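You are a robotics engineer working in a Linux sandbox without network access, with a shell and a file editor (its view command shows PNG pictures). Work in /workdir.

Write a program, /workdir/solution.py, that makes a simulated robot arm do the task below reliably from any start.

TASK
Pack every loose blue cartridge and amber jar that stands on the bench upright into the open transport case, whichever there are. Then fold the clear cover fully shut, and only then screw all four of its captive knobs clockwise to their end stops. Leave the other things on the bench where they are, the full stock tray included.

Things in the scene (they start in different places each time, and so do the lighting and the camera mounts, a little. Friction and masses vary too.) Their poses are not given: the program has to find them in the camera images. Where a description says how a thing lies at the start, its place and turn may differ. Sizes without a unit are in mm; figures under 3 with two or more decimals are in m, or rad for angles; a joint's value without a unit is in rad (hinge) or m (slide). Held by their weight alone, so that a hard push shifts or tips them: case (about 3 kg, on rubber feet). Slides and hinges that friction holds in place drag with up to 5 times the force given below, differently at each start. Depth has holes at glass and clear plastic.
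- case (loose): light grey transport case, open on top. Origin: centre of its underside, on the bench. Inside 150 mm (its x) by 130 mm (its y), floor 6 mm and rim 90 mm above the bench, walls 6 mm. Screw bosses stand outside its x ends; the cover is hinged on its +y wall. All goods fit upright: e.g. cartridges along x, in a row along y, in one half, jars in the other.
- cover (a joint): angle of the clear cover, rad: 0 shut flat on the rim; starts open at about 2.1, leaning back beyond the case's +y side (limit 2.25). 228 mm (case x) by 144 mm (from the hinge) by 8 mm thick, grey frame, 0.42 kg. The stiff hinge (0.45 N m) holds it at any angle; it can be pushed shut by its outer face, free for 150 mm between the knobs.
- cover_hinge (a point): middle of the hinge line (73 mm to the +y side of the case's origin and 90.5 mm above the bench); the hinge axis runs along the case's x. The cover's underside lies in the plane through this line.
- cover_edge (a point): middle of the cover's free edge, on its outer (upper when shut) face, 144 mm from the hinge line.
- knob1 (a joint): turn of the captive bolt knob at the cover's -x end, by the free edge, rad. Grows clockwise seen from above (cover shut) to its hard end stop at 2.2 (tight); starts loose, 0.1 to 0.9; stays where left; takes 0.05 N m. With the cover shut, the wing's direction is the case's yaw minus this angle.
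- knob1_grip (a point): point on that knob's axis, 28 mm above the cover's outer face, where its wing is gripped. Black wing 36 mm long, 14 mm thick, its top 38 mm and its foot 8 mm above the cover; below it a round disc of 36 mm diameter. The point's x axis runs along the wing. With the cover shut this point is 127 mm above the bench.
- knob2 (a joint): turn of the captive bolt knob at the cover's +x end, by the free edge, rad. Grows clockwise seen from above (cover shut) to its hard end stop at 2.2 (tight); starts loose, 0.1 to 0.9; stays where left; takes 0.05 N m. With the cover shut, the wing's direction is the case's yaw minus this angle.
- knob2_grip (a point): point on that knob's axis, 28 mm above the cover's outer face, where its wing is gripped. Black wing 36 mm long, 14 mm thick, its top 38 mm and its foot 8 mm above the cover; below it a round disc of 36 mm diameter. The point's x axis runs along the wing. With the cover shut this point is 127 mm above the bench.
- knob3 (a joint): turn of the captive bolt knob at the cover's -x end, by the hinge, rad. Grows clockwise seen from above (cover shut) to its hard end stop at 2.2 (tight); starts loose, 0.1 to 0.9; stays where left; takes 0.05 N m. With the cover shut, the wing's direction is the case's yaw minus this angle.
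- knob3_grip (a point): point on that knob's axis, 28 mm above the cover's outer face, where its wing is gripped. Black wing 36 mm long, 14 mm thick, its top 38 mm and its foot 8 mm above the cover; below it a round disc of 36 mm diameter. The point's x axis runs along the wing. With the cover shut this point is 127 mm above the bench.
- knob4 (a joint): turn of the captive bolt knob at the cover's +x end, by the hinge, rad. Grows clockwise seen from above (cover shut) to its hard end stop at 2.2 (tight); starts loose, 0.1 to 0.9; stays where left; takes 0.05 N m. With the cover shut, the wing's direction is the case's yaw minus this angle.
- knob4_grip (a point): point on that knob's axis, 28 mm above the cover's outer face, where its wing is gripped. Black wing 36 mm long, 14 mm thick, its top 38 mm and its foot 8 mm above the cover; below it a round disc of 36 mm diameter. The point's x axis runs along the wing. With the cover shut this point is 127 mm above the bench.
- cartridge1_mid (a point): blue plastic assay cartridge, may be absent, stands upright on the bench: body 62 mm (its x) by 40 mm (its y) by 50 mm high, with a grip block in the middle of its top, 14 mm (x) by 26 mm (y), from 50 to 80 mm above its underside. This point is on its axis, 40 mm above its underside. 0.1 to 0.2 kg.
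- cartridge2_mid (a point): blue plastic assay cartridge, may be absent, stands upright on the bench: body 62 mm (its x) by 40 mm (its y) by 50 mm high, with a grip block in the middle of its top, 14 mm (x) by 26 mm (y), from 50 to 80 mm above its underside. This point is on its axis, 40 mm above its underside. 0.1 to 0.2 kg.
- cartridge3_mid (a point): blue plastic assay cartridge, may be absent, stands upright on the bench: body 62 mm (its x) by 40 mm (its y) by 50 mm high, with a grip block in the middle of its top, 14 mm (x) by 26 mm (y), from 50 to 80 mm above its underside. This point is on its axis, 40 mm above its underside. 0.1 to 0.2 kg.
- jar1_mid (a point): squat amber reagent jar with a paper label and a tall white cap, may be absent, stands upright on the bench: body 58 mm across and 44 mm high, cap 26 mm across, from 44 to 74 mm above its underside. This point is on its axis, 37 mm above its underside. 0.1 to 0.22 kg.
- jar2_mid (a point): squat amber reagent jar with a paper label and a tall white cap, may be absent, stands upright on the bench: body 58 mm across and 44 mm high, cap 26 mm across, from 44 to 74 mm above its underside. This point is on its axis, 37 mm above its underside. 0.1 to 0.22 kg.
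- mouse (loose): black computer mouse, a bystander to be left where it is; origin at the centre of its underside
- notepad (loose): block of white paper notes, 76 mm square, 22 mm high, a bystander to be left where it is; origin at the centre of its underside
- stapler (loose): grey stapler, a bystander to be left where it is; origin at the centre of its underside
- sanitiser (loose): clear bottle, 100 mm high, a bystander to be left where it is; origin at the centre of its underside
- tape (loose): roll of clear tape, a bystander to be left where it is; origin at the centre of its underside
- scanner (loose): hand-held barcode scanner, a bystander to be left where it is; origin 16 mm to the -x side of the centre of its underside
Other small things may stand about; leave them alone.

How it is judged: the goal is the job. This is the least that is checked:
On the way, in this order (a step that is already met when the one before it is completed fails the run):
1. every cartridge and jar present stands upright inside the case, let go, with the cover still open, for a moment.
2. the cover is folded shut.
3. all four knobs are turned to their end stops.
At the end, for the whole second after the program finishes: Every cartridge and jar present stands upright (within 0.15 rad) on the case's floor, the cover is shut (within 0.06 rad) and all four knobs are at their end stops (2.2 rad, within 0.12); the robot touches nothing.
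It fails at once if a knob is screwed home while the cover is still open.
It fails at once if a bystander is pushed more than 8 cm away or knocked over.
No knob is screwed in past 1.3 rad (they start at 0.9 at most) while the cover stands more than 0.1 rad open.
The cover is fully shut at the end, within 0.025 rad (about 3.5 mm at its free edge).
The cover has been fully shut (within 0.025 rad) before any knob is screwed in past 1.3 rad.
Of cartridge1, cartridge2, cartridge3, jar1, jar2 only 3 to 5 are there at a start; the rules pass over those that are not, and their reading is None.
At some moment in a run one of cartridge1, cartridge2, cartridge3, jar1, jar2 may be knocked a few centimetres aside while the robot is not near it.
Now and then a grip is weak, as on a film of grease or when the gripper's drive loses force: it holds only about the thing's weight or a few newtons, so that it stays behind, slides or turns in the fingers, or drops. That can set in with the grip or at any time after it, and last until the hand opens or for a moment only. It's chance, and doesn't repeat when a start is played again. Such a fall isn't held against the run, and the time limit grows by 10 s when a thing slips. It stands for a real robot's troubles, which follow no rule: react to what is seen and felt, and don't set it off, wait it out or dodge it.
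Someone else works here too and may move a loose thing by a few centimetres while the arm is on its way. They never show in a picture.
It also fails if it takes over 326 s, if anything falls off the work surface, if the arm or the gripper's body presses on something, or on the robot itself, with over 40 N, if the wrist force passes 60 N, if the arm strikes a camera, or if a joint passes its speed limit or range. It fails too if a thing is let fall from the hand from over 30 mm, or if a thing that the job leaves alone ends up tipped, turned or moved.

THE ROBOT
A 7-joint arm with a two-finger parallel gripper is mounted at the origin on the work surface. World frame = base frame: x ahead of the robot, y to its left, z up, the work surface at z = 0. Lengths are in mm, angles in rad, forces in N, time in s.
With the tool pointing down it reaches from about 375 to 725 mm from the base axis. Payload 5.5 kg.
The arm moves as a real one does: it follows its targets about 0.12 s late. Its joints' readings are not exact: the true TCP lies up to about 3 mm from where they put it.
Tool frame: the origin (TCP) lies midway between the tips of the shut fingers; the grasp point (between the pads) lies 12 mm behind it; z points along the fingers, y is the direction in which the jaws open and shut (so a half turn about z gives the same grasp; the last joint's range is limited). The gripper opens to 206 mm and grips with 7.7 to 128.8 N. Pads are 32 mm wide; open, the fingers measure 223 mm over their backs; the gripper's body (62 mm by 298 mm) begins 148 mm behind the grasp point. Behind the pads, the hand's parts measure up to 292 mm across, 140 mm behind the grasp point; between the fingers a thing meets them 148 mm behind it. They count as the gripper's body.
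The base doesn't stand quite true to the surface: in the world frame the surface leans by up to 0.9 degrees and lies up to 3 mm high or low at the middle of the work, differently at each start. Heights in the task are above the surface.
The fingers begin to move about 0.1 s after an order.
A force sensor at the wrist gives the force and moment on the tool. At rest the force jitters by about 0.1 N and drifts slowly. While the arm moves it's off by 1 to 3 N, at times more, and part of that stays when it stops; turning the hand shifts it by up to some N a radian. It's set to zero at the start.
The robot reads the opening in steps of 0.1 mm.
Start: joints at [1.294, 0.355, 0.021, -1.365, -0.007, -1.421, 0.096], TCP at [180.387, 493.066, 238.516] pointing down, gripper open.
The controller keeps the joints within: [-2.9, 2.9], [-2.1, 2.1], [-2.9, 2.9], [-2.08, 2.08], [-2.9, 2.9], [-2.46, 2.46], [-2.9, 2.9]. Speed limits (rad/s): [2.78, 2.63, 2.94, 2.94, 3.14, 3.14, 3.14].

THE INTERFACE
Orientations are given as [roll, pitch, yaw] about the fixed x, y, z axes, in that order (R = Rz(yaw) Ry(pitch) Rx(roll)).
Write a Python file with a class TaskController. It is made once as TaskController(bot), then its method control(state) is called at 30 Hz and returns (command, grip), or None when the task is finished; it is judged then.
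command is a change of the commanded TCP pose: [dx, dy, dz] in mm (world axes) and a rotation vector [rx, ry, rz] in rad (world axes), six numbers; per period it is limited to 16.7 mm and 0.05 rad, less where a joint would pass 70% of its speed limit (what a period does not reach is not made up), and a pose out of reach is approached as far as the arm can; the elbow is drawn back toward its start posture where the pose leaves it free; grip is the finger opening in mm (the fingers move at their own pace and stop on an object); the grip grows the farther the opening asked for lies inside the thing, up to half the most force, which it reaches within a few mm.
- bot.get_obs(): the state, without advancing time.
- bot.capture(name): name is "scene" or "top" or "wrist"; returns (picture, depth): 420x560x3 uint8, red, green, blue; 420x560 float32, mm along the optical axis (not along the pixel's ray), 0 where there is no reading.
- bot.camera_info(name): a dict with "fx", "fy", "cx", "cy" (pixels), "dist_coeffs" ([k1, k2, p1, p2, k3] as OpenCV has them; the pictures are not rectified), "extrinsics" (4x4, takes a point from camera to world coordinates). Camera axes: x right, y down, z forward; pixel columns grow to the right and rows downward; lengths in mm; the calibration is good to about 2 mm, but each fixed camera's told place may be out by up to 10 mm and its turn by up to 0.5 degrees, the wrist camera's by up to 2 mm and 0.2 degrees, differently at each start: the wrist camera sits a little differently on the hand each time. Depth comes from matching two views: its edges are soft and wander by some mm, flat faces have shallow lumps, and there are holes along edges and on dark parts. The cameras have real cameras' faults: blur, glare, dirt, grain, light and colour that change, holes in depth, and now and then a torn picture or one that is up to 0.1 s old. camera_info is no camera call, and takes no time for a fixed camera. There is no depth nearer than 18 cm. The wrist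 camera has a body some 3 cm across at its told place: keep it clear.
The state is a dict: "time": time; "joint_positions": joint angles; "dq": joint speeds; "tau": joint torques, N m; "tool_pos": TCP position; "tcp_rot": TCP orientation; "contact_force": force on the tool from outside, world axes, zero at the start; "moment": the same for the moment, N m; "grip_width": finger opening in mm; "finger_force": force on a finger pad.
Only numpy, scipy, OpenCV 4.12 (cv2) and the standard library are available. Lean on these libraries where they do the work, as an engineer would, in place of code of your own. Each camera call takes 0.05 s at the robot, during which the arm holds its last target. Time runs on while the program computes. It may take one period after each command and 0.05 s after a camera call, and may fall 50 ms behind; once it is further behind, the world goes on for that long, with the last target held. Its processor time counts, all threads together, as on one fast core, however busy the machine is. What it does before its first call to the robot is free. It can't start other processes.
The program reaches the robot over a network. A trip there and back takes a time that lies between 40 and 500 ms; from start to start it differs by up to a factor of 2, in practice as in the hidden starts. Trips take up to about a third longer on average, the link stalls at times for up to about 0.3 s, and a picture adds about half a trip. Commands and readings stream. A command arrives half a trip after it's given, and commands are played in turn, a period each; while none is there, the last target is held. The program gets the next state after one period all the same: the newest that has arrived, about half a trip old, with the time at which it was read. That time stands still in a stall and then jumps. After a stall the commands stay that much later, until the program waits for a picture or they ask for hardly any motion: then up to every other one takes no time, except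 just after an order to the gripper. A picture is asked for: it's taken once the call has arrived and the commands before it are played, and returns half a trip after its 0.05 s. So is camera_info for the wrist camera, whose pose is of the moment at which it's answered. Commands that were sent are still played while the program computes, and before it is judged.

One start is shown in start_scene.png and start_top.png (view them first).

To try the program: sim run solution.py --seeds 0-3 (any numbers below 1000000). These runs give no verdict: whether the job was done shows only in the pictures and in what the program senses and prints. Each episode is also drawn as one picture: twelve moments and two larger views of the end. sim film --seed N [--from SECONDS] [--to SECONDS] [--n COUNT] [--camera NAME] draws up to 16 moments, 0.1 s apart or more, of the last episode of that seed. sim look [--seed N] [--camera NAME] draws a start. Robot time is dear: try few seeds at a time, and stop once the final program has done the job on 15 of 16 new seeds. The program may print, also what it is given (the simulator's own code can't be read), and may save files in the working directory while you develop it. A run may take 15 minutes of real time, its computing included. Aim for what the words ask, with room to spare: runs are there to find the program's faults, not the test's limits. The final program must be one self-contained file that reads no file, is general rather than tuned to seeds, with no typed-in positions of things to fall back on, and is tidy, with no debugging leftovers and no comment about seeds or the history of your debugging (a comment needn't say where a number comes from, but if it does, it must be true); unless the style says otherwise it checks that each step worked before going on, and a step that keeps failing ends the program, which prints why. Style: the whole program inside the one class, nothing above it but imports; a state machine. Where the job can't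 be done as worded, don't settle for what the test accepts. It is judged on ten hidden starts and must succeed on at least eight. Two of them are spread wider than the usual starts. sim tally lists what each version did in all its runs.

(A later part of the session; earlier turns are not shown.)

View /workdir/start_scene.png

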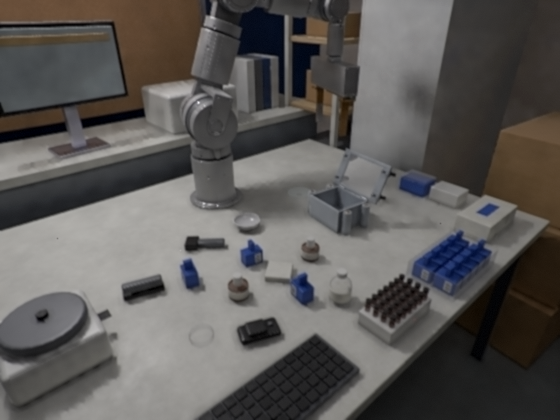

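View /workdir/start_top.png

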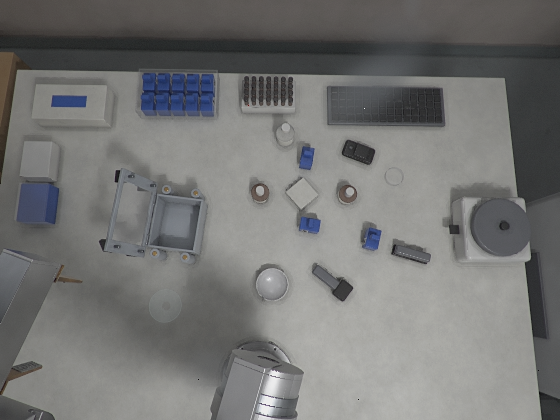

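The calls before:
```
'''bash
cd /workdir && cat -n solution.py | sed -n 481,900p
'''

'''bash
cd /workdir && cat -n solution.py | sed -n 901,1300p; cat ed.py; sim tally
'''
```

```text
   481	            if (np.linalg.norm(item.pose[:2] - xy) < 25.0 and abs(self._grasp_yaw(item) - yaw) < 0.5
   482	                    and not (first and item.lying)):
   483	                break
   484	            xy, yaw = item.pose[:2], self._grasp_yaw(item)
   485	        return item
   486	
   487	    def _grasp(self, item):
   488	        """Grasp a thing by its block or cap and lift it; False if that fails."""
   489	        shape = self.GOODS[item.kind]
   490	        self.item, xy = item, item.pose[:2]
   491	        self.grip = shape.width + 16.0
   492	        top = item.base + shape.top
   493	        yield from self._move(np.r_[xy, max(top + 30.0, self.CLEAR_Z - 10.0)], self._grasp_yaw(item), speed=150.0)
   494	        yield from self._settle()
   495	        if (yield from self._lower([(xy, top + 3, 40.0), (xy, top - 5, 15.0), (xy, item.base + shape.body + 5, 35.0)])):
   496	            return False
   497	        yield from self._work_jaws(shape.light)
   498	        if self.obs["grip_width"] > shape.width + 4.0:
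   499	            return False
   500	        tcp = self._tcp()
   501	        item.hang = tcp[2] - item.base
   502	        item.ahead = (xy - tcp[:2]) @ self._heading(self.yaw)
   503	        item.blocked = 0
   504	        yield from self._rise(self.pos[2] + 8.0, 40.0)
   505	        self.grip = shape.firm
   506	        if self._at_case(xy):
   507	            yield from self._rise(self.RIM + item.hang, 40.0, self._lost)
   508	        height = max(self.CLEAR_Z, item.base + 15.0) + item.hang
   509	        yield from self._move(np.r_[self.pos[:2], height], speed=150.0, stop=self._lost)
   510	        return not self._lost()
   511	
   512	    def _let_go(self, opening, clear, height=CLEAR_Z + 15.0):
   513	        """Open the hand, draw the fingers straight up to `clear`, and go on up to `height`."""
   514	        yield from self._work_jaws(opening)
   515	        yield from self._rise(clear, 60.0)
   516	        yield from self._move(np.r_[self.pos[:2], max(height, self.pos[2])], speed=150.0)
   517	
   518	    def _lost(self):
   519	        """Whether the jaws have closed past the held thing's width, on nothing."""
   520	        return self.obs["finger_force"] < 0.3 and self.obs["grip_width"] < self.grip + 0.15
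   521	
   522	    def _screw(self, turn):
   523	        """Turn the gripped wing clockwise from `turn`; True if its end stop is felt where it should be."""
   524	        stop_yaw = self.yaw - (self.KNOB_STOP - turn)
   525	        zero_force, zero_moment = self._force(), self.obs["moment"][2]
   526	        rate, moments, felt = 0.0, deque([0.0] * 15, maxlen=15), False
   527	        while self.yaw > stop_yaw - 0.1 and abs(self.obs["joint_positions"][6]) < 2.86:
   528	            moment, load = self.obs["moment"][2] - zero_moment, self._force() - zero_force
   529	            left = self._wrap(self.obs["tcp_rot"][2] - stop_yaw)
   530	            if moment > 0.8 or (left < 0.05 and moment > max(moments[0], 0.1) + 0.12):
   531	                felt = left < 0.08
   532	                break
   533	            if self.obs["grip_width"] > 2 * self.WING_HALF[1] + 5.0 or np.linalg.norm(load) > 40.0:
   534	                break
   535	            if not self.stalled:
   536	                rate = min(rate + 0.1, 0.9, 0.09 + 3.5 * max(self.yaw - stop_yaw - 0.02, 0.0))
   537	                moments.append(moment)
   538	                self.trim += [0.004, 0.004, 0.001] * (load - np.clip(load, -5.0, 5.0))
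   539	            yield self._command(self.pos, self.yaw - (0.0 if self.stalled else rate / self.RATE))
   540	        yield self._command(self.pos, self.yaw + np.clip(self._wrap(self.obs["tcp_rot"][2] - self.yaw), 0.0, 0.03))
   541	        return felt and self.obs["grip_width"] < 2 * self.WING_HALF[1] + 2.0
   542	
   543	    def _wing_yaw(self, turn, axis):
   544	        """Tool yaw along a wing from which the last joint has most room for the rest of the turn."""
   545	        halfway = self.case[2] - (turn + self.KNOB_STOP) / 2
   546	        bearing = np.arctan2(axis[1], axis[0])
   547	        return bearing + self._wrap(halfway - bearing, np.pi) + (self.KNOB_STOP - turn) / 2
   548	
   549	    def _cover_down(self):
   550	        return self.cover_angle is not None and self.cover_angle < 0.2
   551	
   552	    def _grasp_yaw(self, item):
   553	        if item.lying:
   554	            return self._usable_yaw(item.pose[2], item.pose, np.pi)
   555	        if item.kind == "cartridge":
   556	            return self._usable_yaw(item.pose[2] + np.pi / 2, item.pose, np.pi)
   557	        bearing = np.arctan2(item.pose[1], item.pose[0])
   558	        return np.clip(self.yaw, bearing - self.WRIST_RANGE, bearing + self.WRIST_RANGE)
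   559	
   560	    def _look_at_case(self):
   561	        """Update the case's pose from a wrist picture; returns that view, or None."""
   562	        yield from self._settle()
   563	        for _ in range(3):
   564	            view = self._view("wrist")
   565	            pose = self._find_open_case(view)
   566	            if pose is not None:
   567	                self.case = pose
   568	                self.cover_angle = self._measure_cover(view) or self.cover_angle
   569	                return view
   570	            yield from self._move(self.pos + [0, 0, 25.0])
   571	            yield from self._settle()
   572	        return None
   573	
   574	    def _look_inside(self, x=0.0):
   575	        """The goods at the case, seen from straight above it; None if the case is not found."""
   576	        self.grip = 30.0
   577	        for _ in range(3):
   578	            spot = self._on_case(x, -self.CAMERA_AHEAD)
   579	            yield from self._travel(spot, self.LOOK_Z, self._case_yaw())
   580	            view = yield from self._look_at_case()
   581	            if view is None:
   582	                return None
   583	            if np.linalg.norm(self._on_case(x, -self.CAMERA_AHEAD) - spot) < 15.0:
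   584	                break
   585	        goods = self._find_goods(view)
   586	        self._note_leads(goods)
   587	        return self._packed_among(goods)
   588	
   589	    def _stand_clear(self):
   590	        """Take the hand over the cover's edge, where it hides neither goods nor case."""
   591	        yield from self._travel(self._within_reach(self._on_case(0, 185.0)), self.OVER_COVER_Z, self._case_yaw())
   592	        yield from self._settle()
   593	
   594	    # ------------------------------------------------------------------ layout of the case
   595	
   596	    def _on_case(self, x, y):
   597	        return self.case[:2] + self._turn(self.case[2]) @ [x, y]
   598	
   599	    def _in_case(self, xy):
   600	        """Bench points (..., 2) in the case's frame."""
   601	        return (xy - self.case[:2]) @ self._turn(self.case[2])
   602	
   603	    def _at_case(self, pose):
   604	        return bool(np.all(np.abs(self._in_case(pose[:2])) < self.INSIDE + 10.0))
   605	
   606	    def _case_yaw(self):
   607	        """Tool yaw for work at the case: jaws along its x, camera towards its hinge."""
   608	        return self._usable_yaw(self.case[2] + np.pi / 2, self.case, 2 * np.pi)
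   609	
   610	    def _without(self, item):
   611	        return [other for other in self.packed if other is not item]
   612	
   613	    def _packed_among(self, goods):
   614	        """Those of the goods that are at the case, each with its bounding box in the case's frame."""
   615	        packed = [item for item in goods if self._at_case(item.pose)]
   616	        for item in packed:
   617	            item.centre, item.half = self._in_case(item.pose[:2]), np.array(self.GOODS[item.kind].half)
   618	            if item.kind == "cartridge":
   619	                skew = max(abs(self._wrap(item.pose[2] - self.case[2], np.pi)) - 0.04, 0.0)
   620	                item.half = np.abs(self._turn(skew)) @ item.half
   621	        return packed
   622	
   623	    def _off_slot(self, item):
   624	        shape = self.GOODS[item.kind]
   625	        return (abs(item.centre[0] - shape.lane) / 3 + min(abs(item.centre[1] - y) for y in shape.slots)
   626	                + item.half[1] - shape.half[1])
   627	
   628	    def _plan_slot(self, kind, others):
   629	        """The first free slot for a kind, and the y at which to enter it clear of the walls."""
   630	        shape = self.GOODS[kind]
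   631	        spans = [(other.centre[1], other.half[1]) for other in others
   632	                 if abs(other.centre[0] - shape.lane) < other.half[0] + shape.half[0] + 1.0]
   633	        for y in shape.slots:
   634	            low = max([-self.INSIDE[1]] + [mid + half for mid, half in spans if mid <= y]) + shape.half[1]
   635	            high = min([self.INSIDE[1]] + [mid - half for mid, half in spans if mid > y]) - shape.half[1]
   636	            middle = (low + high) / 2
   637	            goal = middle if high - low < 14.0 else np.clip(y, low + 1.0, high - 1.0)
   638	            if high - low > 2.5 and abs(goal - y) < 7.0:
   639	                return SimpleNamespace(x=shape.lane, y=goal, entry=goal + np.clip(middle - goal, -6.0, 6.0))
   640	        return None
   641	
   642	    def _push_point(self, angle):
   643	        """TCP place at which the fingers' edge just touches the cover at this angle."""
   644	        along = np.array([-np.cos(angle), np.sin(angle)])
   645	        face = np.array([self.HINGE_Y, self.HINGE_Z]) + self.COVER_THICKNESS * np.array([np.sin(angle), np.cos(angle)])
   646	        y, z = face + (self.COVER_LENGTH - 17.0) * along
   647	        y = max(y, face[0] + self.COVER_LENGTH * along[0])
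   648	        return np.r_[self._on_case(0, y + self.PAD_HALF), z]
   649	
   650	    def _find_free_spot(self, near):
   651	        """(x, y, direction of the neck) near a place, with room for a thing and for the tipped hand behind it."""
   652	        ring = self._circle(35.0, 12)[0]
   653	        outline = [(self._on_case(*xy), self.RIM) for xy in self._rectangle([114.0, 75.0])[0]]
   654	        outline += [(self._on_case(x, y), 220.0) for x in range(-120, 121, 20) for y in (110.0, 170.0)]
   655	        outline += [(xy, 80.0) for lead in self.leads for xy in lead + ring]
   656	        points = np.r_[self.clutter + np.r_[self.top_shift, 0.0], [np.r_[xy, z] for xy, z in outline]]
   657	        spots = [np.r_[radius * self._heading(bearing), bearing + turn] for radius in (440.0, 480.0, 520.0, 560.0, 600.0)
   658	                 for bearing in np.arange(-1.0, 0.8, 0.07) for turn in (1.57, -1.57, 1.25, -1.25)]
   659	        for spot in sorted(spots, key=lambda spot: np.linalg.norm(spot[:2] - near)):
   660	            ahead, aside = ((points[:, :2] - spot[:2]) @ self._turn(spot[2])).T
   661	            behind, aside = -ahead, np.abs(aside)
   662	            ceiling = np.select([(behind > -45.0) & (behind < 75.0) & (aside < 55.0),                   # the thing
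   663	                                 (behind > 215.0) & (behind < 315.0) & (aside < 55.0),                  # the camera
   664	                                 (behind > 0.0) & (behind < 480.0) & (aside < np.where(behind > 125.0, 175.0, 55.0))],
   665	                                [0.0, 55.0, 40.0 + 0.28 * behind], np.inf)
   666	            if not np.any(points[:, 2] > ceiling):
   667	                return spot
   668	        return None
   669	
   670	    def _note_leads(self, goods):
   671	        for item in goods:
   672	            xy = item.pose[:2]
   673	            if not self._at_case(xy):
   674	                self.leads = [lead for lead in self.leads if np.linalg.norm(lead - xy) > 30.0] + [xy.copy()]
   675	
   676	    # ------------------------------------------------------------------ motion
   677	
   678	    @staticmethod
   679	    def _turn(angle):
   680	        return np.array([[np.cos(angle), -np.sin(angle)], [np.sin(angle), np.cos(angle)]])
   681	
   682	    @staticmethod
   683	    def _heading(angle):
   684	        return np.array([np.cos(angle), np.sin(angle)])
   685	
   686	    @staticmethod
   687	    def _wrap(angle, period=2 * np.pi):
   688	        return (angle + period / 2) % period - period / 2
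   689	
   690	    @staticmethod
   691	    def _within_reach(xy):
   692	        radius = np.linalg.norm(xy)
   693	        return xy * np.clip(radius, 380.0, 720.0) / radius
   694	
   695	    def _usable_yaw(self, yaw, place, period):
   696	        """Of yaw + k * period, the one nearest the present yaw that the last joint allows at `place`."""
   697	        bearing = np.arctan2(place[1], place[0])
   698	        options = bearing + self._wrap(yaw - bearing, period) + period * np.array([-1, 0, 1])
   699	        return min(options, key=lambda a: abs(a - self.yaw) + 100 * max(abs(a - bearing) - self.WRIST_RANGE, 0))
   700	
   701	    def _to_world(self, point):
   702	        return self.frame[:3, :3] @ point + self.frame[:3, 3]
   703	
   704	    def _to_bench(self, point):
   705	        return (point - self.frame[:3, 3]) @ self.frame[:3, :3]
   706	
   707	    def _tcp(self):
   708	        return self._to_bench(np.array(self.obs["tool_pos"]))
   709	
   710	    def _force(self):
   711	        return np.array(self.obs["contact_force"])
   712	
   713	    def _attitude(self):
   714	        """The tool's orientation: square to the bench, or leaning outwards where the arm is too short for that."""
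   715	        x, y, z = self.pos
   716	        radius = np.hypot(x, y)
   717	        excess = radius - np.sqrt(max(self.ARM_SPAN ** 2 - (z + 50.0) ** 2, 0.0))
   718	        outwards = Rotation.from_rotvec(np.clip(excess / 400.0, 0.0, 0.3) * np.array([y, -x, 0.0]) / radius)
   719	        return outwards * Rotation.from_euler("xyz", [np.pi, self.pitch, self.yaw])
   720	
   721	    def _command(self, pos, yaw):
   722	        """The change of the commanded pose that leads to this place and yaw."""
   723	        self.pos, self.yaw = np.array(pos, float), float(yaw)
   724	        self.trail.append(self.pos)
   725	        lean = (Rotation.from_matrix(self.frame[:3, :3]) * self.tilt.inv()).as_rotvec()
   726	        self.tilt = Rotation.from_rotvec(0.1 * lean) * self.tilt
   727	        rot = self.tilt * self._attitude()
   728	        shift = self._to_world(self.pos + self.trim) - self.sent_pos
   729	        spin = (rot * self.sent_rot.inv()).as_rotvec()
   730	        self.sent_pos, self.sent_rot = self.sent_pos + shift, rot
   731	        return np.r_[shift, spin]
   732	
   733	    def _hold(self, seconds):
   734	        for _ in range(round(seconds * self.RATE)):
   735	            yield self._command(self.pos, self.yaw)
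   736	
   737	    def _move(self, goal, yaw=None, speed=250.0, pitch=None, stop=None):
   738	        """A straight move with soft ramps; True if `stop()` cut it short."""
   739	        start, start_yaw, start_pitch = self.pos, self.yaw, self.pitch
   740	        turn = 0.0 if yaw is None else yaw - start_yaw
   741	        tip = 0.0 if pitch is None else pitch - start_pitch
   742	        length, angle = np.linalg.norm(goal - start), abs(turn) + 2.5 * abs(tip)
   743	        cruise = max(length / speed, angle / 1.2, 1e-3)
   744	        ramp = max(min(length / cruise / 600.0, np.sqrt(length / 600.0)),
   745	                   min(angle / cruise / 4.0, np.sqrt(angle / 4.0)), 0.1)
   746	        pace = np.convolve(np.ones(int(np.ceil(max(cruise, ramp) * self.RATE))),
   747	                           np.hanning(int(ramp * self.RATE) + 4)[1:-1])
   748	        for share in np.cumsum(pace) / pace.sum():
   749	            if stop is not None and stop():
   750	                return True
   751	            self.trim *= 0.85
   752	            self.pitch = start_pitch + share * tip
   753	            yield self._command(start + share * (goal - start), start_yaw + share * turn)
   754	        return False
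   755	
   756	    def _travel(self, xy, z, yaw, hang=0.0, stop=None):
   757	        """Move to a place above the bench, keeping above the open cover wherever that is in the way."""
   758	        x, y = self._in_case(np.linspace(self.pos[:2], xy, 40)).T
   759	        at_cover = (np.abs(x) < 160.0) & (y > (43.0 if hang else 60.0)) & (y < 240.0)
   760	        goals = [(np.r_[xy, z], yaw)]
   761	        if at_cover.any() and not self._cover_down():
   762	            height = max(self.OVER_COVER_Z + hang, z)
   763	            goals = [(np.r_[self.pos[:2], max(height, self.pos[2])], self.yaw), (np.r_[xy, height], yaw),
   764	                     (np.r_[xy, height if at_cover[-1] else z], yaw)]
   765	        for goal, goal_yaw in goals:
   766	            if np.linalg.norm(goal - self.pos) > 0.5 or abs(goal_yaw - self.yaw) > 1e-3:
   767	                if (yield from self._move(goal, goal_yaw, 220.0 if hang else 300.0, stop=stop)):
   768	                    return True
   769	        return False
   770	
   771	    def _still(self):
   772	        """Whether the readings of the last 0.15 s show the tool at rest."""
   773	        now, pos, yaw = self.readings[-1]
   774	        for time, past_pos, past_yaw in reversed(self.readings):
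   775	            if np.linalg.norm(past_pos - pos) > 0.4 or abs(self._wrap(past_yaw - yaw)) > 0.003:
   776	                return False
   777	            if now - time > 0.15:
   778	                return True
   779	        return False
   780	
   781	    def _settle(self):
   782	        """Wait until the tool rests; make up, once, for motion that the arm's controller left out."""
   783	        for attempt in range(2):
   784	            begun = self.obs["time"]
   785	            yield from self._hold(0.25)
   786	            while self.obs["time"] < begun + 1.6 and not (self._still() and self._shortfall() < 5.0):
   787	                yield self._command(self.pos, self.yaw)
   788	            if self._shortfall() < 5.0 or attempt:
   789	                return
   790	            goal, yaw = self.pos, self.yaw
   791	            self.sent_pos, self.trim = np.array(self.obs["tool_pos"], float), np.zeros(3)
   792	            self.sent_rot = Rotation.from_euler("xyz", self.obs["tcp_rot"])
   793	            self.pos, self.yaw = self._tcp(), yaw + self._wrap(self.obs["tcp_rot"][2] - yaw)
   794	            self.tilt = self.sent_rot * self._attitude().inv()
   795	            yield from self._move(goal, yaw, speed=100.0)
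   796	
   797	    def _shortfall(self):
   798	        """How far the tool is from its commanded pose; 0.02 rad count as 5 mm."""
   799	        twist = (self.sent_rot * Rotation.from_euler("xyz", self.obs["tcp_rot"]).inv()).magnitude()
   800	        return max(np.linalg.norm(self.pos - self._tcp()), 250.0 * twist)
   801	
   802	    def _keep_to_line(self):
   803	        """Trim away the sideways error that the joints' friction causes in a slow vertical move."""
   804	        self.trim[:2] = np.clip(self.trim[:2] + 0.09 * np.clip((self.trail[0] - self._tcp())[:2], -2.0, 2.0), -5.0, 5.0)
   805	
   806	    def _lower(self, legs, stop=None):
   807	        """Go down through (xy, z, speed) legs; True, with the load taken off, if something is touched."""
   808	        zero, speed = self._force(), 0.0
   809	        legs, waited, patience = deque(legs), 0, 40
   810	        self.descended = True
   811	        while waited < self.LAG and not (stop is not None and stop()):
   812	            load = self._force() - zero
   813	            if load[2] > 4.5 or np.linalg.norm(load) > 25.0:
   814	                yield self._command(np.r_[self.pos[:2], min(self._tcp()[2] + 0.6, self.pos[2] + 15.0)], self.yaw)
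   815	                return True
   816	            while legs and self.pos[2] <= legs[0][1] + 1e-6:
   817	                legs.popleft()
   818	            pos = self.pos
   819	            if not legs:
   820	                waited += not self.stalled
   821	            elif patience and self._tcp()[2] > self.trail[0][2] + 5.0:
   822	                patience -= 1  # commands have piled up in the link: let them be played first
   823	                speed *= 0.5
   824	            elif not self.stalled:
   825	                xy, z, top_speed = legs[0]
   826	                end_speed = legs[1][2] if len(legs) > 1 else 5.0
   827	                speed = min(speed + 200.0 / self.RATE, top_speed, np.sqrt(end_speed ** 2 + 400.0 * (pos[2] - z)))
   828	                pos = pos + min(speed / self.RATE / (pos[2] - z), 1.0) * (np.r_[xy, z] - pos)
   829	                if np.linalg.norm(load[:2]) < 3.0:
   830	                    self._keep_to_line()
   831	                else:
   832	                    self.trim[:2] += 0.004 * load[:2]
   833	            yield self._command(pos, self.yaw)
   834	        return False
   835	
   836	    def _rise(self, z, top_speed, stop=None):
   837	        """Go straight up to `z`. After a descent the friction acts the other way, and so must the trim."""
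   838	        speed, trim = 0.0, -self.trim if self.descended else self.trim.copy()
   839	        self.descended = False
   840	        for count in itertools.count():
   841	            if self.pos[2] >= z or (stop is not None and stop()):
   842	                return
   843	            speed = min(speed + 200.0 / self.RATE, top_speed, np.sqrt(100.0 + 600.0 * (z - self.pos[2])))
   844	            if count < self.LAG:
   845	                self.trim += 0.3 * (trim - self.trim)
   846	            elif not self.stalled:
   847	                self._keep_to_line()
   848	            yield self._command(self.pos + [0.0, 0.0, speed / self.RATE], self.yaw)
   849	
   850	    def _work_jaws(self, opening):
   851	        """Order an opening and wait until the fingers have stopped."""
   852	        self.grip = opening
   853	        begun = since = self.obs["time"]
   854	        width = self.obs["grip_width"]
   855	        while self.obs["time"] < begun + 2.5:
   856	            yield self._command(self.pos, self.yaw)
   857	            if abs(self.obs["grip_width"] - width) > 0.25:
   858	                since, width = self.obs["time"], self.obs["grip_width"]
   859	            arrived = abs(width - opening) < 1.5 or (opening < width and self.obs["finger_force"] > 3.0)
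   860	            if self.obs["time"] > since + (0.12 if arrived else 0.7) and self.obs["time"] > begun + 0.3:
   861	                return
   862	
   863	    # ------------------------------------------------------------------ perception: views
   864	
   865	    def _view(self, name):
   866	        """Take a picture; returns its points over the bench plane and its white-balanced colours."""
   867	        picture, depth = self.bot.capture(name)
   868	        info = self.bot.camera_info(name)
   869	        lens = np.array([[info["fx"], 0, info["cx"]], [0, info["fy"], info["cy"]], [0, 0, 1.0]])
   870	        distortion = np.array(info["dist_coeffs"], float)
   871	        if name not in self.rays:
   872	            pixels = np.mgrid[:depth.shape[0], :depth.shape[1]][::-1].reshape(2, -1).T.astype(np.float32)
   873	            flat = cv2.undistortPoints(pixels.reshape(-1, 1, 2).copy(), lens, distortion).reshape(*depth.shape, 2)
   874	            self.rays[name] = np.dstack([flat, np.ones_like(depth)])
   875	        camera = np.array(info["extrinsics"], float)
   876	        if name == "wrist":
   877	            camera[:3, 3] += camera[:3, :3] @ self.camera_shift
   878	        sparse = (self.rays[name][::4, ::4] * depth[::4, ::4, None])[depth[::4, ::4] > 0]
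   879	        frame = self._fit_bench(sparse @ camera[:3, :3].T + camera[:3, 3])
   880	        if name == "wrist":
   881	            world = self._to_world(self.pos)
   882	            self.frame = frame
   883	            self.pos = self._to_bench(world)
   884	        camera = np.linalg.inv(frame) @ camera
   885	        rays = cv2.transform(self.rays[name], camera[:3, :3])
   886	        points = rays * depth[..., None] + camera[:3, 3].astype(np.float32)
   887	        height = np.where(depth > 0, points[..., 2], -100.0).astype(np.float32)
   888	
   889	        colour = cv2.GaussianBlur(picture.astype(np.float32), (0, 0), 0.8)
   890	        bench = colour[::4, ::4][np.abs(height[::4, ::4]) < 5.0]
   891	        colour /= np.maximum(np.median(bench if len(bench) else colour[:, 0], axis=0), 1.0)
   892	        red, blue = colour[..., 0], colour[..., 2]
   893	        warmth = (red - blue) / (red + blue + 0.1)
   894	        return SimpleNamespace(camera=camera, lens=lens, distortion=distortion, rays=rays, xy=points[..., :2],
   895	                               height=height, grey=colour.mean(axis=2), tint=red - blue, warmth=warmth,
   896	                               blue=np.clip(0.45 * np.percentile(warmth[::2, ::2], 0.3), -0.22, -0.1))
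   897	
   898	    def _fit_bench(self, points):
   899	        """The frame (4x4, to world) of the bench plane among world points."""
   900	        points = points[(np.abs(points[:, 2]) < 35.0) & (np.linalg.norm(points[:, :2], axis=1) < 900.0)]
```

```text
   901	        if len(points) < 300:
   902	            return self.frame
   903	        design = np.c_[points[:, :2], np.ones(len(points))]
   904	        plane = np.array([0.0, 0.0, np.percentile(points[:, 2], 35)])
   905	        for band in (10.0, 6.0, 4.0, 3.0, 2.5, 2.0):
   906	            near = np.abs(points[:, 2] - design @ plane) < band
   907	            plane = np.linalg.lstsq(design[near], points[near, 2], rcond=None)[0]
   908	        if np.hypot(plane[0], plane[1]) > 0.035:
   909	            return self.frame
   910	        frame = np.eye(4)
   911	        frame[:3, :3] = Rotation.from_rotvec([plane[1], -plane[0], 0.0]).as_matrix()
   912	        frame[2, 3] = plane[2]
   913	        return frame
   914	
   915	    @staticmethod
   916	    def _sample(view, layer, xy, z, interpolation=cv2.INTER_LINEAR):
   917	        """A layer of a view at bench points xy (..., 2) of height z; NaN outside the picture."""
   918	        points = np.concatenate([xy, np.broadcast_to(z, xy.shape[:-1])[..., None]], axis=-1).reshape(-1, 3)
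   919	        local = (points - view.camera[:3, 3]) @ view.camera[:3, :3]
   920	        pixels = cv2.projectPoints(local, np.zeros(3), np.zeros(3), view.lens, view.distortion)[0]
   921	        values = cv2.remap(layer, pixels.astype(np.float32), None, interpolation, borderValue=np.nan)
   922	        return values.reshape(xy.shape[:-1])
   923	
   924	    @staticmethod
   925	    def _at_height(view, pixels, z):
   926	        """Where the rays of some pixels meet the plane at height z, and the area they cover there."""
   927	        rays = view.rays[pixels]
   928	        depth = (z - view.camera[2, 3]) / rays[:, 2]
   929	        area = np.sum(depth ** 2 / np.abs(rays[:, 2])) / (view.lens[0, 0] * view.lens[1, 1])
   930	        return view.camera[:2, 3] + rays[:, :2] * depth[:, None], area
   931	
   932	    @staticmethod
   933	    def _blobs(mask, smallest, close=0):
   934	        """The pixel indices (rows, columns) of each connected part of a mask."""
   935	        mask = mask.astype(np.uint8)
   936	        if close:
   937	            mask = cv2.morphologyEx(mask, cv2.MORPH_CLOSE, np.ones((close, close), np.uint8))
   938	        count, labels, stats, _ = cv2.connectedComponentsWithStats(mask)
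   939	        for label in range(1, count):
   940	            left, top, width, height, size = stats[label]
   941	            if size >= smallest:
   942	                rows, columns = np.nonzero(labels[top:top + height, left:left + width] == label)
   943	                yield rows + top, columns + left
   944	
   945	    @staticmethod
   946	    def _spread(xy):
   947	        """Direction of the long axis of some points, and their standard deviations (long, short)."""
   948	        values, vectors = np.linalg.eigh(np.cov(xy.T))
   949	        return np.arctan2(vectors[1, 1], vectors[0, 1]), np.sqrt(np.abs(values[::-1]))
   950	
   951	    @staticmethod
   952	    def _rectangle(half, count=12):
   953	        """Points along the sides of a rectangle, short of its corners, and their outward normals."""
   954	        along = np.linspace(-0.8, 0.8, count)[:, None]
   955	        normals = np.array([[1.0, 0.0], [-1.0, 0.0], [0.0, 1.0], [0.0, -1.0]])
   956	        points = np.concatenate([(normal + along * normal[::-1]) * half for normal in normals])
   957	        return points, np.repeat(normals, count, axis=0)
   958	
   959	    @staticmethod
   960	    def _circle(radius, count=36):
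   961	        angles = np.linspace(0, 2 * np.pi, count, endpoint=False)
   962	        normals = np.c_[np.cos(angles), np.sin(angles)]
   963	        return radius * normals, normals
   964	
   965	    @staticmethod
   966	    def _relief(view, z):
   967	        """A layer that is dark wherever something reaches the height z."""
   968	        return cv2.GaussianBlur(-np.clip(view.height, z - 25.0, z), (0, 0), 1.0)
   969	
   970	    def _fit_outline(self, view, layer, outline, pose, z):
   971	        """Refine the pose of a level face that is dark in `layer`; also the share of its outline seen.
   972	
   973	        Edges below which a side face shows are less sharp and count for less.
   974	        """
   975	        pose = np.array(pose, float)
   976	        for reach in (5.0, 3.0, 2.0):
   977	            points, normals = (part @ self._turn(pose[2]).T for part in outline)
   978	            facing = np.sum(normals * (view.camera[:2, 3] - pose[:2] - points), axis=1) > 0
   979	            steps = np.arange(-reach, reach + 0.1, 0.2)
   980	            probes = pose[:2] + points[:, None] + normals[:, None] * steps[:, None]
   981	            profile = self._sample(view, layer, probes, z)
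   982	            slope = np.nan_to_num(np.gradient(cv2.blur(profile, (5, 1)), axis=1))
   983	            offset, strength = steps[slope.argmax(axis=1)], slope.max(axis=1)
   984	            sharp = (strength > 0.4 * np.percentile(strength, 75)) & (np.abs(offset) < reach - 0.3)
   985	            if sharp.sum() < 6:
   986	                return pose, 0.0
   987	            lever = (points[:, 0] * normals[:, 1] - points[:, 1] * normals[:, 0]) / 20.0
   988	            design = np.c_[normals, lever][sharp]
   989	            weight = np.where(facing, 0.5, 1.0)[sharp]
   990	            change = least_squares(lambda d: np.r_[weight * (design @ d - offset[sharp]), 0.2 * d], np.zeros(3),
   991	                                   loss="soft_l1", f_scale=0.4).x
   992	            pose += change * [1.0, 1.0, 1 / 20.0]
   993	        return pose, np.sum(np.abs(design @ change - offset[sharp]) < 1.0) / len(points)
   994	
   995	    # ------------------------------------------------------------------ perception: things
   996	
   997	    def _match_heights(self, view, bands, corner, size, cell, yaws, least):
   998	        """The pose at which a template best fits a view's heights on a grid; None if it scores under `least`.
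   999	
  1000	        Each band is (low, high, weight, points that are in it, points that are not).
  1001	        """
  1002	        half = int(max(np.linalg.norm(np.r_[solid, empty], axis=1).max() for *_, solid, empty in bands) / cell) + 1
  1003	
  1004	        def grid(xy, shape):
  1005	            counts = np.histogram2d(*(xy / cell + 0.5).T, bins=shape, range=[(0, shape[0]), (0, shape[1])])[0]
  1006	            return counts.astype(np.float32)
  1007	
  1008	        def kernel(xy, yaw):
  1009	            return grid(xy @ self._turn(yaw).T + half * cell, (2 * half + 1,) * 2) / max(len(xy), 1)
  1010	
  1011	        layers = [grid(view.xy[(view.height > low) & (view.height < high)] - corner, size) > 0 for low, high, *_ in bands]
  1012	        layers = [cv2.GaussianBlur(layer.astype(np.float32), (0, 0), 1.0) for layer in layers]
  1013	        best = (least, None)
  1014	        for yaw in yaws:
  1015	            score = sum(weight * cv2.filter2D(layer, -1, kernel(solid, yaw) - kernel(empty, yaw),
  1016	                                              borderType=cv2.BORDER_CONSTANT)
  1017	                        for layer, (_, _, weight, solid, empty) in zip(layers, bands))
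  1018	            if score.max() > best[0]:
  1019	                best = (score.max(), np.r_[corner + cell * np.array(np.unravel_index(score.argmax(), size)), yaw])
  1020	        return best[1]
  1021	
  1022	    def _find_case_roughly(self, view):
  1023	        """The open case's pose, from its rim and its raised cover as the top camera sees them."""
  1024	        rim = np.r_[self._rectangle(self.INSIDE + 3)[0], np.repeat(self.BOLTS, 4, axis=0)]
  1025	        hollow = np.r_[self._rectangle(self.INSIDE - 25)[0], np.linspace([-80, -100], [80, -100], 16)]
  1026	        cover = np.r_[np.linspace([-105, 140], [105, 140], 20), np.linspace([-100, 105], [-100, 140], 6),
  1027	                      np.linspace([100, 105], [100, 140], 6)]
  1028	        bands = [(60.0, 115.0, 1.0, rim, hollow[-16:] if self.packed else hollow), (130.0, 235.0, 0.6, cover, cover[:0])]
  1029	        return self._match_heights(view, bands, np.array([100.0, -750.0]), (170, 300), 5.0,
  1030	                                   np.arange(-np.pi, np.pi, 0.08), 0.7)
  1031	
  1032	    def _find_leads(self, view):
  1033	        """Places within reach, outside the case, where the top camera shows something like the goods."""
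  1034	        spots = []
  1035	        low = cv2.dilate(view.height, np.ones((11, 11), np.uint8)) < 150.0
  1036	        amber_glass = (view.warmth > 0.045) & (view.height < -50.0)
  1037	        for mask, areas in ((view.warmth < -0.15, (900.0, 11000.0)), (amber_glass, (600.0, 7000.0))):
  1038	            for pixels in self._blobs(mask & low, 30, close=3):
  1039	                xy, area = self._at_height(view, pixels, 45.0)
  1040	                if areas[0] < area < areas[1] and self._spread(xy)[1][0] < 55.0:
  1041	                    spots.append(xy.mean(axis=0))
  1042	        for pixels in self._blobs(view.height > 52.0, 12, close=3):
  1043	            heights = view.height[pixels]
  1044	            xy = view.xy[pixels][heights > 52.0]
  1045	            if 60.0 < heights.max() < 93.0 and len(xy) > 8 and self._spread(xy)[1][0] < 16.0:
  1046	                spots.append(xy.mean(axis=0))
  1047	        leads = []
  1048	        for xy in spots:
  1049	            x, y = self._in_case(xy + self.top_shift)
  1050	            on_case = abs(x) < 118.0 and -80.0 < y < 190.0
  1051	            if (self.REACH[0] < np.linalg.norm(xy) < self.REACH[1] and xy[0] > 100.0 and not on_case
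  1052	                    and all(np.linalg.norm(xy - lead) > 35.0 for lead in leads)):
  1053	                leads.append(xy)
  1054	        return leads
  1055	
  1056	    def _match_bolts(self, marks, support):
  1057	        """The case pose near the known one that puts the most bolts on `marks`, by a rigid fit."""
  1058	        best = (0.0, None)
  1059	        for (a, b), (i, j) in itertools.product(itertools.combinations(marks, 2), itertools.permutations(range(4), 2)):
  1060	            seen, model = b - a, self.BOLTS[j] - self.BOLTS[i]
  1061	            yaw = np.arctan2(seen[1], seen[0]) - np.arctan2(model[1], model[0])
  1062	            if abs(np.linalg.norm(seen) - np.linalg.norm(model)) > 3.0 or abs(self._wrap(yaw - self.case[2])) > 0.6:
  1063	                continue
  1064	            expected = a + (self.BOLTS - self.BOLTS[i]) @ self._turn(yaw).T
  1065	            gaps = np.linalg.norm(expected[:, None] - np.array(marks), axis=2)
  1066	            hit = gaps.min(axis=1) < 4.0
  1067	            model, seen = self.BOLTS[hit], np.array(marks)[gaps.argmin(axis=1)[hit]]
  1068	            product = (model - model.mean(axis=0)).T @ (seen - seen.mean(axis=0))
  1069	            yaw = self.case[2] + self._wrap(np.arctan2(product[0, 1] - product[1, 0], np.trace(product)) - self.case[2])
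  1070	            pose = np.r_[seen.mean(axis=0) - self._turn(yaw) @ model.mean(axis=0), yaw]
  1071	            fit = support(pose)
  1072	            if fit > 0.5 and hit.sum() + fit > best[0]:
  1073	                best = (hit.sum() + fit, pose)
  1074	        return best[1]
  1075	
  1076	    def _find_open_case(self, view):
  1077	        """The case's pose from the brass inserts in its bosses, checked against the height of its rim."""
  1078	        marks = []
  1079	        for pixels in self._blobs(view.warmth > 0.08, 40, close=3):
  1080	            xy, area = self._at_height(view, pixels, self.INSERT_Z)
  1081	            if 80.0 < area < 260.0:
  1082	                long, short = self._spread(xy)[1]
  1083	                if long < 1.25 * short:
  1084	                    pose, seen = self._fit_outline(view, -view.tint, self._circle(self.INSERT_RADIUS, 20),
  1085	                                                   np.r_[xy.mean(axis=0), 0.0], self.INSERT_Z)
  1086	                    if seen > 0.6:
  1087	                        marks.append(pose[:2])
  1088	        rim = self._rectangle(self.INSIDE + 3)[0]
  1089	
  1090	        def support(pose):
  1091	            heights = self._sample(view, view.height, pose[:2] + rim @ self._turn(pose[2]).T, self.RIM, cv2.INTER_NEAREST)
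  1092	            on_rim = np.sum(np.abs(heights - self.RIM) < 12.0)
  1093	            return on_rim / (on_rim + np.sum((heights > -50.0) & (heights < self.RIM - 25.0)) + 3)
  1094	
  1095	        return self._match_bolts(marks, support)
  1096	
  1097	    def _measure_cover(self, view):
  1098	        """The angle of the raised cover, from the inner face of its frame; None if it is not seen."""
  1099	        raised = view.height > self.RIM + 20.0
  1100	        x, y = self._in_case(view.xy[raised]).T
  1101	        out, up = self.HINGE_Y - y, view.height[raised] - self.HINGE_Z
  1102	        radius = np.hypot(out, up)
  1103	        frame = (np.abs(x) > 84.0) & (np.abs(x) < 112.0) & (radius > 50.0) & (radius < 138.0)
  1104	        return float(np.median(np.arctan2(up, out)[frame])) if frame.sum() > 200 else None
  1105	
  1106	    def _find_shut_case(self, view):
  1107	        """The case's pose from the frame of a cover that lies on it; None if there is no such cover."""
  1108	        top = self.HINGE_Z + self.COVER_THICKNESS
  1109	        half = np.array([114.0, self.COVER_LENGTH / 2])
  1110	        band = (top - 5.0, self.WING_TOP + 10.0, 1.0, self._rectangle(half - 5.0)[0], self._rectangle(half + 5.0)[0])
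  1111	        pose = self._match_heights(view, [band], self.case[:2] - 200.0, (134, 134), 3.0,
  1112	                                   self.case[2] + np.arange(-0.42, 0.43, 0.03), 0.6)
  1113	        if pose is None:
  1114	            return None
  1115	        pose, _ = self._fit_outline(view, self._relief(view, top), self._rectangle(half, 20), pose, top)
  1116	        return np.r_[pose[:2] - self._turn(pose[2]) @ [0.0, self.HINGE_Y - half[1]], pose[2]]
  1117	
  1118	    def _measure_gap(self, view):
  1119	        """The angle of a nearly shut cover, from its frame's height at the free edge and at the hinge."""
  1120	        x, y = np.moveaxis(self._in_case(view.xy), -1, 0)
  1121	        frame = (np.abs(x) < 70.0) & (view.height > self.RIM) & (view.height < self.WING_TOP)
  1122	        strips = [view.height[frame & (np.abs(y - middle) < 3.5)] for middle in (-65.0, 66.0)]
  1123	        if min(len(strip) for strip in strips) < 50:
  1124	            return 0.1
  1125	        return float(np.median(strips[0]) - np.median(strips[1])) / 131.0
  1126	
  1127	    def _measure_wing(self, view, axis):
  1128	        """A knob's turn, at which its wing's top best covers the points at that height, and how well (up to 1)."""
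  1129	        offsets = np.mgrid[-20:20.1:0.5, -20:20.1:0.5].reshape(2, -1).T
  1130	        heights = self._sample(view, view.height, axis + offsets, self.WING_TOP, cv2.INTER_NEAREST)
  1131	        votes = np.where(heights > -50.0, np.clip((heights - self.WING_TOP + 4.0) / 2.0, -1.0, 1.0), 0.0)
  1132	        turns = np.arange(-0.4, np.pi - 0.4, 0.02)
  1133	        scores = []
  1134	        for turn in turns:
  1135	            inside = np.min(self.WING_HALF - np.abs(offsets @ self._turn(self.case[2] - turn)), axis=1)
  1136	            scores.append(np.average(votes, weights=np.clip(0.5 + inside / 4.0, 0.0, 1.0)))
  1137	        weights = np.maximum(scores - np.percentile(scores, 80), 0.0)
  1138	        mean = np.angle(weights @ np.exp(2j * turns)) / 2
  1139	        return (mean + 0.4) % np.pi - 0.4, max(scores)
  1140	
  1141	    def _measure_held(self, view, item):
  1142	        """Update how the thing sits in the hand: its hang below the TCP, its lean, and a jar's roll along the pads."""
  1143	        shape, tcp = self.GOODS[item.kind], self._tcp()
  1144	        if item.kind == "jar":
  1145	            points, normals = self._circle(shape.half[0], 72)
  1146	            front = normals[:, 0] > 0.6
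  1147	            pose, seen = self._fit_outline(view, -view.tint, (points[front], normals[front]),
  1148	                                           np.r_[tcp[:2] + item.ahead * self._heading(self.yaw), self.yaw],
  1149	                                           tcp[2] - item.hang + shape.body - 9.0)  # top edge of the label
  1150	            if seen > 0.7:
  1151	                item.ahead = (pose[:2] - tcp[:2]) @ self._heading(self.yaw)
  1152	        ahead, aside = np.moveaxis((view.xy - tcp[:2]) @ self._turn(self.yaw), -1, 0)
  1153	        ahead, up = ahead - item.ahead, view.height - tcp[2]
  1154	        if item.kind == "cartridge":
  1155	            face, patch = shape.body, (np.abs(ahead) < 14.0) & (np.abs(np.abs(aside) - 23.0) < 4.0)
  1156	        else:
  1157	            face, patch = shape.top, np.hypot(ahead, aside) < 8.0
  1158	        patch &= (up > face - item.hang - 35.0) & (up < face - item.hang + 12.0)
  1159	        item.lean = 0.0
  1160	        if patch.sum() > 40:
  1161	            level, item.lean = least_squares(lambda p: p[0] + p[1] * ahead[patch] - up[patch],
  1162	                                             [np.median(up[patch]), 0.0], loss="soft_l1", f_scale=0.4).x
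  1163	            if abs(face - level - item.hang) > 2.5:
  1164	                item.hang = face - level
  1165	
  1166	    def _find_goods(self, view, ceiling=None):
  1167	        """The upright cartridges and jars within reach, and below the hand, that a wrist picture shows.
  1168	
  1169	        Blocks and caps are sought as raised patches; colour parts a block from a wall close beside it.
  1170	        """
  1171	        found = []
  1172	        below_hand = view.height < (ceiling or self.pos[2] - 8.0)
  1173	        for pixels in self._blobs((view.warmth < view.blue) & below_hand, 300):
  1174	            heights = view.height[pixels]
  1175	            tops = np.zeros_like(below_hand)
  1176	            tops[pixels] = heights > max(np.percentile(heights, 97) - 12.0, 65.0)
  1177	            found += [self._fit_cartridge(view, block) for block in self._blobs(tops, 80, close=3)]
  1178	        raised = cv2.medianBlur((below_hand & (view.height > 64.0)).astype(np.uint8), 5)
  1179	        for pixels in self._blobs(raised, 120):
  1180	            found.append(self._fit_jar(view, pixels) or self._fit_cartridge(view, pixels))
  1181	        goods = []
  1182	        for item in sorted(filter(None, found), key=lambda item: abs(item.top_area - self.GOODS[item.kind].top_area)):
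  1183	            if (self.REACH[0] < np.linalg.norm(item.pose[:2]) < self.REACH[1]
  1184	                    and all(np.linalg.norm(item.pose[:2] - other.pose[:2]) > 25.0 for other in goods)):
  1185	                goods.append(item)
  1186	        return goods
  1187	
  1188	    def _find_fallen(self, view, xy, radius):
  1189	        """The cartridges and jars that lie on their sides near `xy`: matched by their heights, checked by colour."""
  1190	        nearby = (np.linalg.norm(view.xy - xy, axis=2) < radius + 40.0) & (view.height < 70.0)
  1191	        if np.sum(nearby & (view.height > 25.0)) < 500:
  1192	            return []
  1193	        fallen = []
  1194	        for lying, base in itertools.product(self.LYING, (0.0, self.FLOOR) if self._at_case(xy) else (0.0,)):
  1195	            to_neck = np.array([self.GOODS[lying.kind].body / 2 + 15.0, 0.0])
  1196	            back, neck = (self._rectangle(np.array(part[:2]) - 3.0, 6)[0] for part in (lying.back, lying.neck))
  1197	            around_back, around_neck = (self._rectangle(np.array(part[:2]) + 5.0, 6)[0] for part in (lying.back, lying.neck))
  1198	            bands = [(base + lying.back[2] - 4.0, base + lying.back[2] + 4.0, 0.5, back, around_back),
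  1199	                     (base + lying.neck[2] - 4.0, base + lying.neck[2] + 4.0, 0.5, to_neck + neck, to_neck + around_neck)]
  1200	            pose = self._match_heights(view, bands, xy - radius, (int(radius),) * 2, 2.0, np.arange(0, 2 * np.pi, 0.1), 0.55)
  1201	            if pose is None or not self.REACH[0] < np.linalg.norm(pose[:2]) < self.REACH[1]:
  1202	                continue
  1203	            skin = self._rectangle([20.0, 14.0])[0]
  1204	            warmth = np.nan_to_num(self._sample(view, view.warmth, pose[:2] + skin @ self._turn(pose[2]).T, base + lying.back[2]))
  1205	            if np.percentile(warmth, 35) < -0.1 if lying.kind == "cartridge" else np.percentile(warmth, 80) > 0.05:
  1206	                fallen.append(SimpleNamespace(kind=lying.kind, pose=pose, base=base, lying=lying))
  1207	        return fallen
  1208	
  1209	    def _flat_top(self, view, pixels):
  1210	        """Height, points and area of the level top among some pixels."""
  1211	        heights = view.height[pixels]
  1212	        level = np.median(heights[heights >= np.percentile(heights, 30)])
  1213	        on_top = (np.abs(heights - level) < 6.0) | (heights < -50.0)
  1214	        return (level, *self._at_height(view, (pixels[0][on_top], pixels[1][on_top]), level))
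  1215	
  1216	    def _fit_cartridge(self, view, block):
  1217	        """The cartridge of which some pixels are the grip block, if there is one."""
  1218	        shape = self.GOODS["cartridge"]
  1219	        level, xy, area = self._flat_top(view, block)
  1220	        if not 0.55 < area / shape.top_area < 1.7 or np.linalg.norm(xy[0]) > self.REACH[1] + 20.0:
  1221	            return None
  1222	        base, centre = level - shape.top, xy.mean(axis=0)
  1223	        across, z = self._spread(xy)[0] + np.pi / 2, base + shape.body
  1224	        outline = self._rectangle(np.array(shape.half) - self.CHAMFER)
  1225	        for layer in (view.tint, self._relief(view, z)):
  1226	            pose, seen = max((self._fit_outline(view, layer, outline, np.r_[centre, across + turn], z)
  1227	                              for turn in (0.0, -0.15, 0.15)), key=lambda fit: fit[1])
  1228	            if seen > (0.3 if base > 3.0 else 0.55) and np.linalg.norm(pose[:2] - centre) < 6.0:
  1229	                break
  1230	        else:
  1231	            pose = np.r_[centre, across]
  1232	        if base > 3.0:
  1233	            pose[:2] = centre  # in the case, walls and neighbours blur the body's outline
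  1234	        face = pose[:2] + self._rectangle(0.8 * np.array(shape.half))[0] @ self._turn(pose[2]).T
  1235	        heights = self._sample(view, view.height, face, z, cv2.INTER_NEAREST)
  1236	        warmth = np.nan_to_num(self._sample(view, view.warmth, face, z))
  1237	        glared = base < 3.0 and np.mean(np.abs(heights - z) < 5.0) > 0.6 and np.percentile(warmth, 25) < -0.03
  1238	        if np.mean(warmth < 0.8 * view.blue) < 0.6 and not glared:
  1239	            return None
  1240	        return SimpleNamespace(kind="cartridge", pose=pose, base=base, top_area=area, lying=None)
  1241	
  1242	    def _fit_jar(self, view, cap):
  1243	        """The jar of which some pixels are the cap, if amber glass lies around them."""
  1244	        shape = self.GOODS["jar"]
  1245	        level, xy, area = self._flat_top(view, cap)
  1246	        if not 0.55 < area / shape.top_area < 1.6:
  1247	            return None
  1248	        base, centre = level - shape.top, xy.mean(axis=0)
  1249	        shoulder = centre + self._circle(22.0)[0]
  1250	        glass = np.mean(self._sample(view, view.height, shoulder, base + shape.body, cv2.INTER_NEAREST) < -50.0)
  1251	        amber = np.nan_to_num(self._sample(view, view.warmth, shoulder, base + shape.body)) - np.median(view.warmth[cap])
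  1252	        if glass < 0.62 or np.median(amber) < (0.015 if base < 12.0 else 0.04):
  1253	            return None
  1254	        pose, seen = self._fit_outline(view, -view.tint, self._circle(shape.half[0] - 2 * self.CHAMFER),
  1255	                                       np.r_[centre, 0.0], base + shape.body)
  1256	        if seen < 0.4 or np.linalg.norm(pose[:2] - centre) > 6.0:
  1257	            pose = np.r_[centre, 0.0]
  1258	        return SimpleNamespace(kind="jar", pose=pose, base=base, top_area=area, lying=None)
import re
class Ed:
    def __init__(s): s.t=open('solution.py').read()
    def rep(s,a,b):
        assert s.t.count(a)==1,(s.t.count(a),a); s.t=s.t.replace(a,b)
    def fn(s,name,new):
        m=re.search(r'(    @staticmethod\n)?    def '+name+r'\(.*?(?=\n    def |\n    @|\n    # ---|\Z)',s.t,re.S); assert m,name
        s.t=s.t[:m.start()]+(new.strip('\n')+'\n' if new else '')+s.t[m.end()+(0 if new else 1):]
    def save(s): open('solution.py','w').write(s.t)
version 1, probe.py: 1 runs, on seeds 1; peak wrist force 0 N, highest fall 0 mm, largest shift of a thing to be left alone 0 mm
version 2, probe.py: 1 runs, on seeds 1; peak wrist force 4 N, highest fall 0 mm, largest shift of a thing to be left alone 0 mm
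version 3, probe.py: 11 runs, on seeds 2-12; peak wrist force 0 N, highest fall 0 mm, largest shift of a thing to be left alone 0 mm
version 4, dev.py: 1 runs, on seeds 1; peak wrist force 42 N, highest fall 0 mm, largest shift of a thing to be left alone 0 mm
version 5, dev.py: 1 runs, on seeds 2; peak wrist force 45 N, highest fall 0 mm, largest shift of a thing to be left alone 0 mm
version 6, dev.py: 4 runs, on seeds 2-5; peak wrist force 47 N, highest fall 0 mm, largest shift of a thing to be left alone 0 mm
version 7, dev.py: 6 runs, on seeds 6-11; peak wrist force 45 N, highest fall 0 mm, largest shift of a thing to be left alone 0 mm
version 8, dev.py: 2 runs, on seeds 11-12; peak wrist force 21 N, highest fall 101 mm, largest shift of a thing to be left alone 0 mm
version 9, dev.py: 2 runs, on seeds 11-12; peak wrist force 22 N, highest fall 80 mm, largest shift of a thing to be left alone 0 mm
version 10, dev.py: 2 runs, on seeds 11-12; peak wrist force 30 N, highest fall 90 mm, largest shift of a thing to be left alone 0 mm
The program as it stands hasn't run.
```

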